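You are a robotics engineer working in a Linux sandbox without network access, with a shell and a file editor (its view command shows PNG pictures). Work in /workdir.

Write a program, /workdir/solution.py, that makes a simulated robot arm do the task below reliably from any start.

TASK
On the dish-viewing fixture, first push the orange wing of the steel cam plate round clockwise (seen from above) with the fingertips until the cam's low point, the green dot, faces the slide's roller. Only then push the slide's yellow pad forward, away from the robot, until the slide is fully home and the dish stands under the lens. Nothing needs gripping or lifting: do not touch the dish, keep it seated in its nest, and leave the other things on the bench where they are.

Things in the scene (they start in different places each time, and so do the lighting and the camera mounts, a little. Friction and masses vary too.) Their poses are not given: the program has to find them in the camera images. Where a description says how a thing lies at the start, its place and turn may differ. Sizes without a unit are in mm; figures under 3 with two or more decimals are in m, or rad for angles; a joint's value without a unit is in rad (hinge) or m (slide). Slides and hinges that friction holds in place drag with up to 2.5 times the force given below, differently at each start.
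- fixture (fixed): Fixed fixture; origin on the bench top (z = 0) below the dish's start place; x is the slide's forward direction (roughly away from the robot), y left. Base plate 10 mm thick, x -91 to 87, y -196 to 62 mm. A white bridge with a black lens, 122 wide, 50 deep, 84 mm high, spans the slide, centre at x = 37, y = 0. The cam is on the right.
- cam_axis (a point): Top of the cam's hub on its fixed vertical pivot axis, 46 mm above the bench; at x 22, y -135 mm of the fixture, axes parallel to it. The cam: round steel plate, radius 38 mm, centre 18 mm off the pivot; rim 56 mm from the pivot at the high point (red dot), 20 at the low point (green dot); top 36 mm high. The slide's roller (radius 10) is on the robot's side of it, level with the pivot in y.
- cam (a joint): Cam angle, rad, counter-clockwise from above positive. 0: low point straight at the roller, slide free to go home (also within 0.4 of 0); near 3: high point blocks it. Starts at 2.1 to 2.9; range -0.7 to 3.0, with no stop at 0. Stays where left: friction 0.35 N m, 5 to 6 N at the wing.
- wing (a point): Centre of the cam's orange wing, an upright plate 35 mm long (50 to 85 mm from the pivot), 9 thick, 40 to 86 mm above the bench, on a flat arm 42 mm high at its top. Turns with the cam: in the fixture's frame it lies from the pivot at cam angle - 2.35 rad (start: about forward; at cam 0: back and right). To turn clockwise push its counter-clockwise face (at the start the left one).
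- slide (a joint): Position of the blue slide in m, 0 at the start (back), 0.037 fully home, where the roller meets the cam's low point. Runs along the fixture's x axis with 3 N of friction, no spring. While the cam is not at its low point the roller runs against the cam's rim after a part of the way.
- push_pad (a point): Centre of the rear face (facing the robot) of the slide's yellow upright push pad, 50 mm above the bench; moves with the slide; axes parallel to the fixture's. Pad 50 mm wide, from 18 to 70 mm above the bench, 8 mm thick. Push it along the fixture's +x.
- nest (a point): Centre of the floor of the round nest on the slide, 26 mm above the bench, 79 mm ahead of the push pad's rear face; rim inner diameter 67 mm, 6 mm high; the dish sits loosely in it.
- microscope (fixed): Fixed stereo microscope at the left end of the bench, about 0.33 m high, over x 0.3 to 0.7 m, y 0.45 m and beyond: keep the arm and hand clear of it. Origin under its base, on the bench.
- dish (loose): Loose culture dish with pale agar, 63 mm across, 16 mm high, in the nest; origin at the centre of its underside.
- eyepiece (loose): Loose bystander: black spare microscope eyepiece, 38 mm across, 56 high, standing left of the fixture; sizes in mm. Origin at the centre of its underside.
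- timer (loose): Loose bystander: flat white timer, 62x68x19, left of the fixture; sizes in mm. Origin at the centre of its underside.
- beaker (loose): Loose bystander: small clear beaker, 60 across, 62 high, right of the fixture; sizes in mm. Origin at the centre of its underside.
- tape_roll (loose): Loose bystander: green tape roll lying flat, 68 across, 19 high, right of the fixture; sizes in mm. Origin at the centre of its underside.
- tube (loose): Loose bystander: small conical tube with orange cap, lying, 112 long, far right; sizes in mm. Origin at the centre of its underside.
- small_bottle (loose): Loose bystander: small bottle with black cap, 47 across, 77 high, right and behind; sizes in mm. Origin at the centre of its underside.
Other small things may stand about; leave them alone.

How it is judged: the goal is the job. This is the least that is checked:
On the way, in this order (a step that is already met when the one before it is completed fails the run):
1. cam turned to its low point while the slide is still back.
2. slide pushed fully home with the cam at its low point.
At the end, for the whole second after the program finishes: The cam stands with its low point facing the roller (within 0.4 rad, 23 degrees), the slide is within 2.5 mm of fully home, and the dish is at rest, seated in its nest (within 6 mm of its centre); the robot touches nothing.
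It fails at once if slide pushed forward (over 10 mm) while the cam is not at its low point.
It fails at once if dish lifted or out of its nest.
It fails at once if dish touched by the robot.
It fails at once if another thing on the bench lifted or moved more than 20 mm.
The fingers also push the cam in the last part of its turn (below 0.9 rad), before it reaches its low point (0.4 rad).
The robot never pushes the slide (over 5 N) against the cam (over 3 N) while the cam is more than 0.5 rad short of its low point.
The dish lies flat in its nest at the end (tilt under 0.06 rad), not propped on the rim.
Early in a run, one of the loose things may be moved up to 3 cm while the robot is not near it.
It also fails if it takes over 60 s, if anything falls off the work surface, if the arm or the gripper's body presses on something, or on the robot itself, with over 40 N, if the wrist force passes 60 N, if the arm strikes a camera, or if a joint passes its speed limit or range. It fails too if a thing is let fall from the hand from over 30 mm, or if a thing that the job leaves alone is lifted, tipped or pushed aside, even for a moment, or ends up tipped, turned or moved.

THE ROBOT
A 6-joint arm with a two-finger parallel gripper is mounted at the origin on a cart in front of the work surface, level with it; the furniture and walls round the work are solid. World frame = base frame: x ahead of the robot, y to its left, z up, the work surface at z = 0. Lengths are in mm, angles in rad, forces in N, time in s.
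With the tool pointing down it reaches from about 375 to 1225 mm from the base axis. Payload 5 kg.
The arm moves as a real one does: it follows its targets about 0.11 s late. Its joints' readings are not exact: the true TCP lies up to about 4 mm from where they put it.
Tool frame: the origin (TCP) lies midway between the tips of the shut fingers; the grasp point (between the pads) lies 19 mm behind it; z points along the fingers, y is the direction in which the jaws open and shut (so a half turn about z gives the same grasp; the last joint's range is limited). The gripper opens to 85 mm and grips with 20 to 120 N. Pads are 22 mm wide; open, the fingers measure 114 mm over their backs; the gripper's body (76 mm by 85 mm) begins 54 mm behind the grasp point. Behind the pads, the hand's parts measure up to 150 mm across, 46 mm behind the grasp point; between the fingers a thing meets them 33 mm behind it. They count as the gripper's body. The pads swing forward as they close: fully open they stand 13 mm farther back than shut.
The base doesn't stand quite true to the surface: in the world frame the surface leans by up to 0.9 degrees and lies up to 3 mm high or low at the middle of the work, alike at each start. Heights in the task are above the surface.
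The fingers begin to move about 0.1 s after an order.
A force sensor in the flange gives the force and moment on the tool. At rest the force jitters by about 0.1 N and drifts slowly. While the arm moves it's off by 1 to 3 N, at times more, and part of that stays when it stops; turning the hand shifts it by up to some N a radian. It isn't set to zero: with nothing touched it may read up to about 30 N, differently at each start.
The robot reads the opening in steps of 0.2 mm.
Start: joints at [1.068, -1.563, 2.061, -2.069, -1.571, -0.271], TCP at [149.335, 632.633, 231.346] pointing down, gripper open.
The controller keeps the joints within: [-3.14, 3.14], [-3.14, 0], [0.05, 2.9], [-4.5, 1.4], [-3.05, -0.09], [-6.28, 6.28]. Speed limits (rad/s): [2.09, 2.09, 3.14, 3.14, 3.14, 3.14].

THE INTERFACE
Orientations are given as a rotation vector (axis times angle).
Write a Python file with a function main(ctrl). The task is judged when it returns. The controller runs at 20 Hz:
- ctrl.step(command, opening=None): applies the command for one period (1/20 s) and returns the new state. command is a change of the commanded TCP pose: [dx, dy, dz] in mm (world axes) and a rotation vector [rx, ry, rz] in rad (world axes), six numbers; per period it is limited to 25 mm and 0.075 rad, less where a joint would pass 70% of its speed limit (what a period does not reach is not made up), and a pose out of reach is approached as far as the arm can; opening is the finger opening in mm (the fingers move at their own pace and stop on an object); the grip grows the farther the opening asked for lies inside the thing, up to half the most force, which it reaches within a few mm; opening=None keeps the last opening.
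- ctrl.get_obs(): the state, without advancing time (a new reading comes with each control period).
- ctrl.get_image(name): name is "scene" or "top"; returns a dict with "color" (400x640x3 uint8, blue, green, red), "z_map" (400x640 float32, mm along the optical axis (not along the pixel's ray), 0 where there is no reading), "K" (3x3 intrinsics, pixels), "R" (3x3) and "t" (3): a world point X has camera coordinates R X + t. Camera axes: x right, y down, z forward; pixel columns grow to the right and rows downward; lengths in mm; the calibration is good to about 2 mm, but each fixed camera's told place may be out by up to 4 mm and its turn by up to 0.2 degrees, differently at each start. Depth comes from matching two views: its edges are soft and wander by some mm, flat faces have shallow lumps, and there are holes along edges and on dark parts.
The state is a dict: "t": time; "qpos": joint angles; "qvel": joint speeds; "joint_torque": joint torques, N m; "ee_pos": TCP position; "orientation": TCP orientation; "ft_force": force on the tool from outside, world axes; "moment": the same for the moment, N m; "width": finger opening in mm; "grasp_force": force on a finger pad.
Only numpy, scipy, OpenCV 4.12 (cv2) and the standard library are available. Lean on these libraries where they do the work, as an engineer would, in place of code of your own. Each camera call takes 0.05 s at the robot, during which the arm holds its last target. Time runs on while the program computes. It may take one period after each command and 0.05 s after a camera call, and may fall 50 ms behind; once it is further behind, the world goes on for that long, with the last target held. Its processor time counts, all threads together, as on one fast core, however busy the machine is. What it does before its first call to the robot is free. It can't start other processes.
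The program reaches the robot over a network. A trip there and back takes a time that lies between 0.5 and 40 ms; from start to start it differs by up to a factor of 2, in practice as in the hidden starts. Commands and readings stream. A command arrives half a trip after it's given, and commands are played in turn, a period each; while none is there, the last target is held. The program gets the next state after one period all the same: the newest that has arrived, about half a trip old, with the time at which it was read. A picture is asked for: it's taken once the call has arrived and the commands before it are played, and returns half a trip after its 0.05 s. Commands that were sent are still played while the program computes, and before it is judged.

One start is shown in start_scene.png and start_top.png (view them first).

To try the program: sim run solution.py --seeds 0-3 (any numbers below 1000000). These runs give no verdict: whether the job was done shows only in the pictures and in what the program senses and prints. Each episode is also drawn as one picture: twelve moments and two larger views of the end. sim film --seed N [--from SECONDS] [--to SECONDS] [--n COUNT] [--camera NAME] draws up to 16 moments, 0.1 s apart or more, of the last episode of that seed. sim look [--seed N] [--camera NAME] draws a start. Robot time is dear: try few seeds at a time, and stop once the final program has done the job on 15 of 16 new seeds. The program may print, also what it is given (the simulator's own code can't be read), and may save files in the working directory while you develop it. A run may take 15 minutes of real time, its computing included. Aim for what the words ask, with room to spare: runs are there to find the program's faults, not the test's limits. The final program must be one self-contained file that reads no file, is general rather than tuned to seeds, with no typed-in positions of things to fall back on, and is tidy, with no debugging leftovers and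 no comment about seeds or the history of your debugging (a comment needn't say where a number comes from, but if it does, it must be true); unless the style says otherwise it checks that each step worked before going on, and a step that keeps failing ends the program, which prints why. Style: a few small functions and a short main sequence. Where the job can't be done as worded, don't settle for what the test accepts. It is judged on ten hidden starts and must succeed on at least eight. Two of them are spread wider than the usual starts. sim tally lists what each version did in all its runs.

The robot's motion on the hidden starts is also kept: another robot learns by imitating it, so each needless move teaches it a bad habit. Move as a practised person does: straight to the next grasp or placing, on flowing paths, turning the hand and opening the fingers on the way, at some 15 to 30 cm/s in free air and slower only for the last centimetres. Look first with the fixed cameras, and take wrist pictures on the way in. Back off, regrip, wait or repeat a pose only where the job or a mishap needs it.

View /workdir/start_scene.png

View /workdir/start_top.png

```bash
cd /workdir; ls -la; sim --help; sim run --help; sim look --help; sim film --help; nproc; python3 -V
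```

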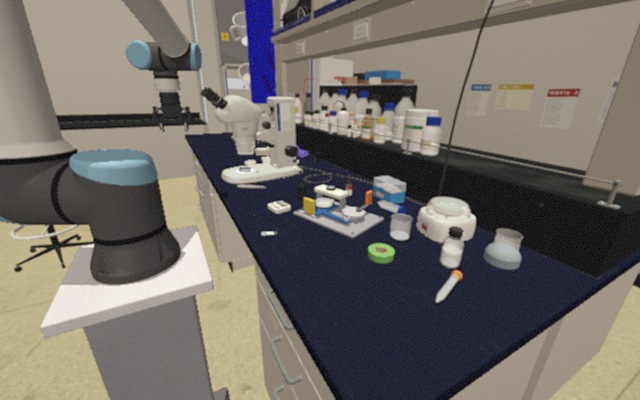

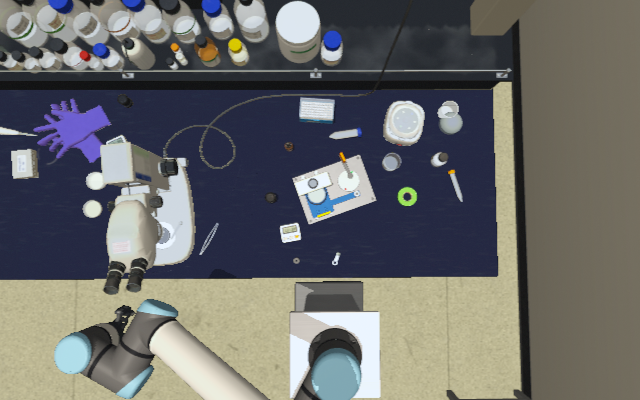

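```text
total 768
drwxr-xr-x  3 agent agent   4096 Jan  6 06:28 .
drwxr-xr-x 23 root  root    4096 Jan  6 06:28 ..
drwxr-xr-x  2 agent agent   4096 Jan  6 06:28 pics
-rw-r--r--  1 agent agent 439624 Jan  1  1970 start_scene.png
-rw-r--r--  1 agent agent 328423 Jan  1  1970 start_top.png
usage: sim [-h] {run,look,film,tally} ...

positional arguments:
  {run,look,film,tally}

options:
  -h, --help            show this help message and exit
usage: sim run [-h] [--seeds SEEDS] [--film] program

positional arguments:
  program

options:
  -h, --help     show this help message and exit
  --seeds SEEDS
  --film
usage: sim look [-h] [--seed SEED] [--camera CAMERA]

options:
  -h, --help       show this help message and exit
  --seed SEED
  --camera CAMERA
usage: sim film [-h] [--seed SEED] [--from START] [--to STOP] [--n N]
                [--camera CAMERA]

options:
  -h, --help       show this help message and exit
  --seed SEED
  --from START
  --to STOP
  --n N
  --camera CAMERA
4
Python 3.13.15
```

```bash
cd /workdir; mkdir -p data; cat > cap.py <<'E'
import numpy as np, pickle, os, time
def main(ctrl):
    o=ctrl.get_obs()
    d={'obs':o,'top':[ctrl.get_image('top') for _ in range(3)],'scene':[ctrl.get_image('scene') for _ in range(2)]}
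    n=len(os.listdir('/workdir/data'))
    pickle.dump(d,open('/workdir/data/c%d_%d.pkl'%(n,int(time.time()*1000)%100000),'wb'))
    print(n,o)
    for k in('top','scene'): print(k,d[k][0]['K'],d[k][0]['R'],-d[k][0]['R'].T@d[k][0]['t'])
E
sim run cap.py --seeds 0-5; ls data pics
```

```text
seed 0: ran (1.68 s)
  peaks (forces smoothed over 0.04 s; joint_speed as a share of its limit): {'wrist_N': 0.04, 'joint_speed': 0.0}
  printed:
    2 {'t': 0.0, 'qpos': array([ 1.06799793, -1.56330089,  2.06120363, -2.06879937, -1.57079951,
           -0.27100531]), 'qvel': array([ 1.93909044e-03, -1.05510803e-03, -3.87253388e-03, -1.55093184e-03,
           -2.95515458e-03, -3.10318847e-05]), 'joint_torque': array([ 4.71345007e-01, -4.32138841e+01, -4.10395190e+01, -4.10091123e+00,
           -1.37189866e-03,  9.10334725e-03]), 'ee_pos': array([149.33487731, 632.63099044, 231.34437679]), 'orientation': array([-2.46339215e+00, -1.94963519e+00, -1.47160290e-04]), 'ft_force': array([  6.55478923,  12.33183172, -20.63881891]), 'moment': array([ 0.3246499 , -0.40059472, -0.13564408]), 'grasp_force': 0.0, 'width': 85.47}
    top [[470.8330235    0.         322.94128825]
     [  0.         470.8330235  199.44870237]
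     [  0.           0.           1.        ]] [[ 0.00414071 -0.99991897 -0.0120375 ]
     [-0.99752765 -0.00328573 -0.07019823]
     [ 0.07015299  0.01229841 -0.99746043]] [ 424.91311297   44.36581715 1675.68920978]
    scene [[281.48879956   0.         321.2850185 ]
     [  0.         281.48879956 197.70358723]
     [  0.           0.           1.        ]] [[ 0.88797189 -0.45895163 -0.02948435]
     [-0.17798472 -0.28383156 -0.94221074]
     [ 0.42406056  0.84190442 -0.33372082]] [ 104.3187192  -777.79108159  391.97439336]
seed 1: ran (1.67 s)
  peaks (forces smoothed over 0.04 s; joint_speed as a share of its limit): {'wrist_N': 0.04, 'joint_speed': 0.0}
  printed:
    1 {'t': 0.0, 'qpos': array([ 1.06800034, -1.56329868,  2.06120026, -2.06880178, -1.57079883,
           -0.27099891]), 'qvel': array([-0.00065444,  0.00077315, -0.00331938, -0.00014611,  0.00426184,
            0.00324141]), 'joint_torque': array([ 4.76266448e-01, -4.32436441e+01, -4.10282866e+01, -4.09754088e+00,
            2.37066716e-02,  2.11595328e-02]), 'ee_pos': array([149.33447831, 632.633819  , 231.34537439]), 'orientation': array([-2.46339445e+00, -1.94962904e+00, -1.51902293e-04]), 'ft_force': array([  1.76279407, -11.94628676,  -5.32712473]), 'moment': array([-0.13311228,  0.03871145, -0.12201493]), 'grasp_force': 0.0, 'width': 85.47}
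    top [[470.8330235    0.         322.94128825]
     [  0.         470.8330235  199.44870237]
     [  0.           0.           1.        ]] [[-0.01936893 -0.99977665 -0.00845596]
     [-0.99856876  0.01976586 -0.04969655]
     [ 0.04985259  0.00748129 -0.99872857]] [ 427.18119714   32.96024917 1672.65330833]
    scene [[281.48879956   0.         321.2850185 ]
     [  0.         281.48879956 197.70358723]
     [  0.           0.           1.        ]] [[ 0.88513455 -0.46532521 -0.00304603]
     [-0.15984812 -0.29790006 -0.94111855]
     [ 0.43701878  0.83350345 -0.338063  ]] [ 119.5952718 -760.0545147  396.8929308]
seed 2: ran (1.68 s)
  peaks (forces smoothed over 0.04 s; joint_speed as a share of its limit): {'wrist_N': 0.04, 'joint_speed': 0.0}
  printed:
    0 {'t': 0.0, 'qpos': array([ 1.0680036 , -1.56329859,  2.06120181, -2.0687996 , -1.57080146,
           -0.27099697]), 'qvel': array([-0.00112214, -0.00156845,  0.00226825,  0.00136315,  0.00244456,
           -0.00278876]), 'joint_torque': array([ 4.71426536e-01, -4.32636490e+01, -4.10404060e+01, -4.10136365e+00,
            6.87388392e-04, -1.63223812e-02]), 'ee_pos': array([149.33236306, 632.63262008, 231.34409373]), 'orientation': array([-2.46339623e+00, -1.94963309e+00, -1.47976180e-04]), 'ft_force': array([ -0.49246701,  -4.39607182, -17.76223846]), 'moment': array([ 0.12284627,  0.25493376, -0.06566806]), 'grasp_force': 0.0, 'width': 85.47}
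    top [[470.8330235    0.         322.94128825]
     [  0.         470.8330235  199.44870237]
     [  0.           0.           1.        ]] [[-0.02903483 -0.99942202 -0.01768038]
     [-0.99729058  0.03015988 -0.06709607]
     [ 0.06759053  0.01568435 -0.99758986]] [ 411.53606052   26.03423148 1699.10075925]
    scene [[281.48879956   0.         321.2850185 ]
     [  0.         281.48879956 197.70358723]
     [  0.           0.           1.        ]] [[ 0.88898265 -0.45791415  0.0049481 ]
     [-0.15424414 -0.30958437 -0.93827835]
     [ 0.43118279  0.83334996 -0.34584571]] [ 100.22956137 -779.84476941  402.49772598]
seed 3: ran (1.68 s, 0.05 s of it while the program computed)
  peaks (forces smoothed over 0.04 s; joint_speed as a share of its limit): {'wrist_N': 0.04, 'joint_speed': 0.0}
  printed:
    3 {'t': 0.0, 'qpos': array([ 1.06800125, -1.56329903,  2.0611994 , -2.06879987, -1.57079557,
           -0.27100019]), 'qvel': array([-0.00173978,  0.0019859 ,  0.00029372,  0.00210972, -0.00056886,
           -0.00190802]), 'joint_torque': array([ 4.52431775e-01, -4.32972593e+01, -4.10455188e+01, -4.07590236e+00,
            1.13968038e-02, -3.22913333e-03]), 'ee_pos': array([149.33303419, 632.6343336 , 231.34590087]), 'orientation': array([-2.46339018e+00, -1.94963004e+00, -1.48913020e-04]), 'ft_force': array([5.8784561 , 0.11359919, 0.81702562]), 'moment': array([ 0.00302617, -0.07739986, -0.03998283]), 'grasp_force': 0.0, 'width': 85.47}
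    top [[470.8330235    0.         322.94128825]
     [  0.         470.8330235  199.44870237]
     [  0.           0.           1.        ]] [[-0.01252857 -0.99978212 -0.0166958 ]
     [-0.99834031  0.01344565 -0.05599863]
     [ 0.05621091  0.01596651 -0.99829124]] [ 427.04757937   25.54586094 1694.52820432]
    scene [[281.48879956   0.         321.2850185 ]
     [  0.         281.48879956 197.70358723]
     [  0.           0.           1.        ]] [[ 0.89914447 -0.4369853   0.02414683]
     [-0.12626079 -0.31183204 -0.94171067]
     [ 0.41904348  0.84368515 -0.33555616]] [ 109.1057218  -768.67725938  406.82278304]
seed 4: ran (1.68 s)
  peaks (forces smoothed over 0.04 s; joint_speed as a share of its limit): {'wrist_N': 0.04, 'joint_speed': 0.0}
  printed:
    4 {'t': 0.0, 'qpos': array([ 1.06800091, -1.56329858,  2.06120113, -2.06879793, -1.57079832,
           -0.27100035]), 'qvel': array([-0.00034626,  0.00100013, -0.00118349, -0.00166411, -0.00155898,
            0.0008611 ]), 'joint_torque': array([ 4.67468652e-01, -4.32812577e+01, -4.10456204e+01, -4.09236377e+00,
           -1.96088230e-02, -1.23936586e-02]), 'ee_pos': array([149.33321821, 632.63257189, 231.34430659]), 'orientation': array([-2.46339359e+00, -1.94963239e+00, -1.44616805e-04]), 'ft_force': array([-14.78578913,  -1.36149474,  -4.40071965]), 'moment': array([ 0.00646225,  0.46749137, -0.15709884]), 'grasp_force': 0.0, 'width': 85.47}
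    top [[470.8330235    0.         322.94128825]
     [  0.         470.8330235  199.44870237]
     [  0.           0.           1.        ]] [[-0.03161165 -0.99946366 -0.00854998]
     [-0.9969405   0.03214136 -0.07125014]
     [ 0.07148673  0.00627149 -0.99742183]] [ 428.97675713   31.4915018  1670.11617267]
    scene [[281.48879956   0.         321.2850185 ]
     [  0.         281.48879956 197.70358723]
     [  0.           0.           1.        ]] [[ 0.88666994 -0.46238889  0.00359777]
     [-0.1670092  -0.32749031 -0.92997743]
     [ 0.43118946  0.82398217 -0.36759901]] [ 115.74678853 -757.39427496  416.7727091 ]
seed 5: ran (1.66 s)
  peaks (forces smoothed over 0.04 s; joint_speed as a share of its limit): {'wrist_N': 0.04, 'joint_speed': 0.0}
  printed:
    5 {'t': 0.0, 'qpos': array([ 1.06800144, -1.56330114,  2.0612005 , -2.06880356, -1.57079786,
           -0.27100339]), 'qvel': array([ 1.08275163e-03,  4.07017136e-03, -1.94517630e-03, -3.33743924e-03,
            1.32793987e-03, -9.00002387e-05]), 'joint_torque': array([ 4.69713491e-01, -4.33228525e+01, -4.10683518e+01, -4.08190356e+00,
           -2.56999809e-02,  1.05912530e-02]), 'ee_pos': array([149.3336658 , 632.63434043, 231.34697888]), 'orientation': array([-2.46338710e+00, -1.94963439e+00, -1.57105259e-04]), 'ft_force': array([  2.71107514, -14.46436671,  -2.86830799]), 'moment': array([-0.84897945, -0.27725622,  0.58954306]), 'grasp_force': 0.0, 'width': 85.47}
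    top [[470.8330235    0.         322.94128825]
     [  0.         470.8330235  199.44870237]
     [  0.           0.           1.        ]] [[-0.01849545 -0.99975921 -0.01180855]
     [-0.99691089  0.01934187 -0.0761221 ]
     [ 0.07633217  0.01036416 -0.99702858]] [ 402.58649456   31.6427185  1699.37916447]
    scene [[281.48879956   0.         321.2850185 ]
     [  0.         281.48879956 197.70358723]
     [  0.           0.           1.        ]] [[ 0.87783276 -0.47875111 -0.01438831]
     [-0.16301702 -0.27038966 -0.94884924]
     [ 0.45037218  0.83527649 -0.31540148]] [ 110.2529152  -751.42651659  394.46585201]
6 run
data:
c0_98348.pkl
c1_98391.pkl
c2_98402.pkl
c3_99026.pkl
c4_19641.pkl
c5_19768.pkl

pics:
```

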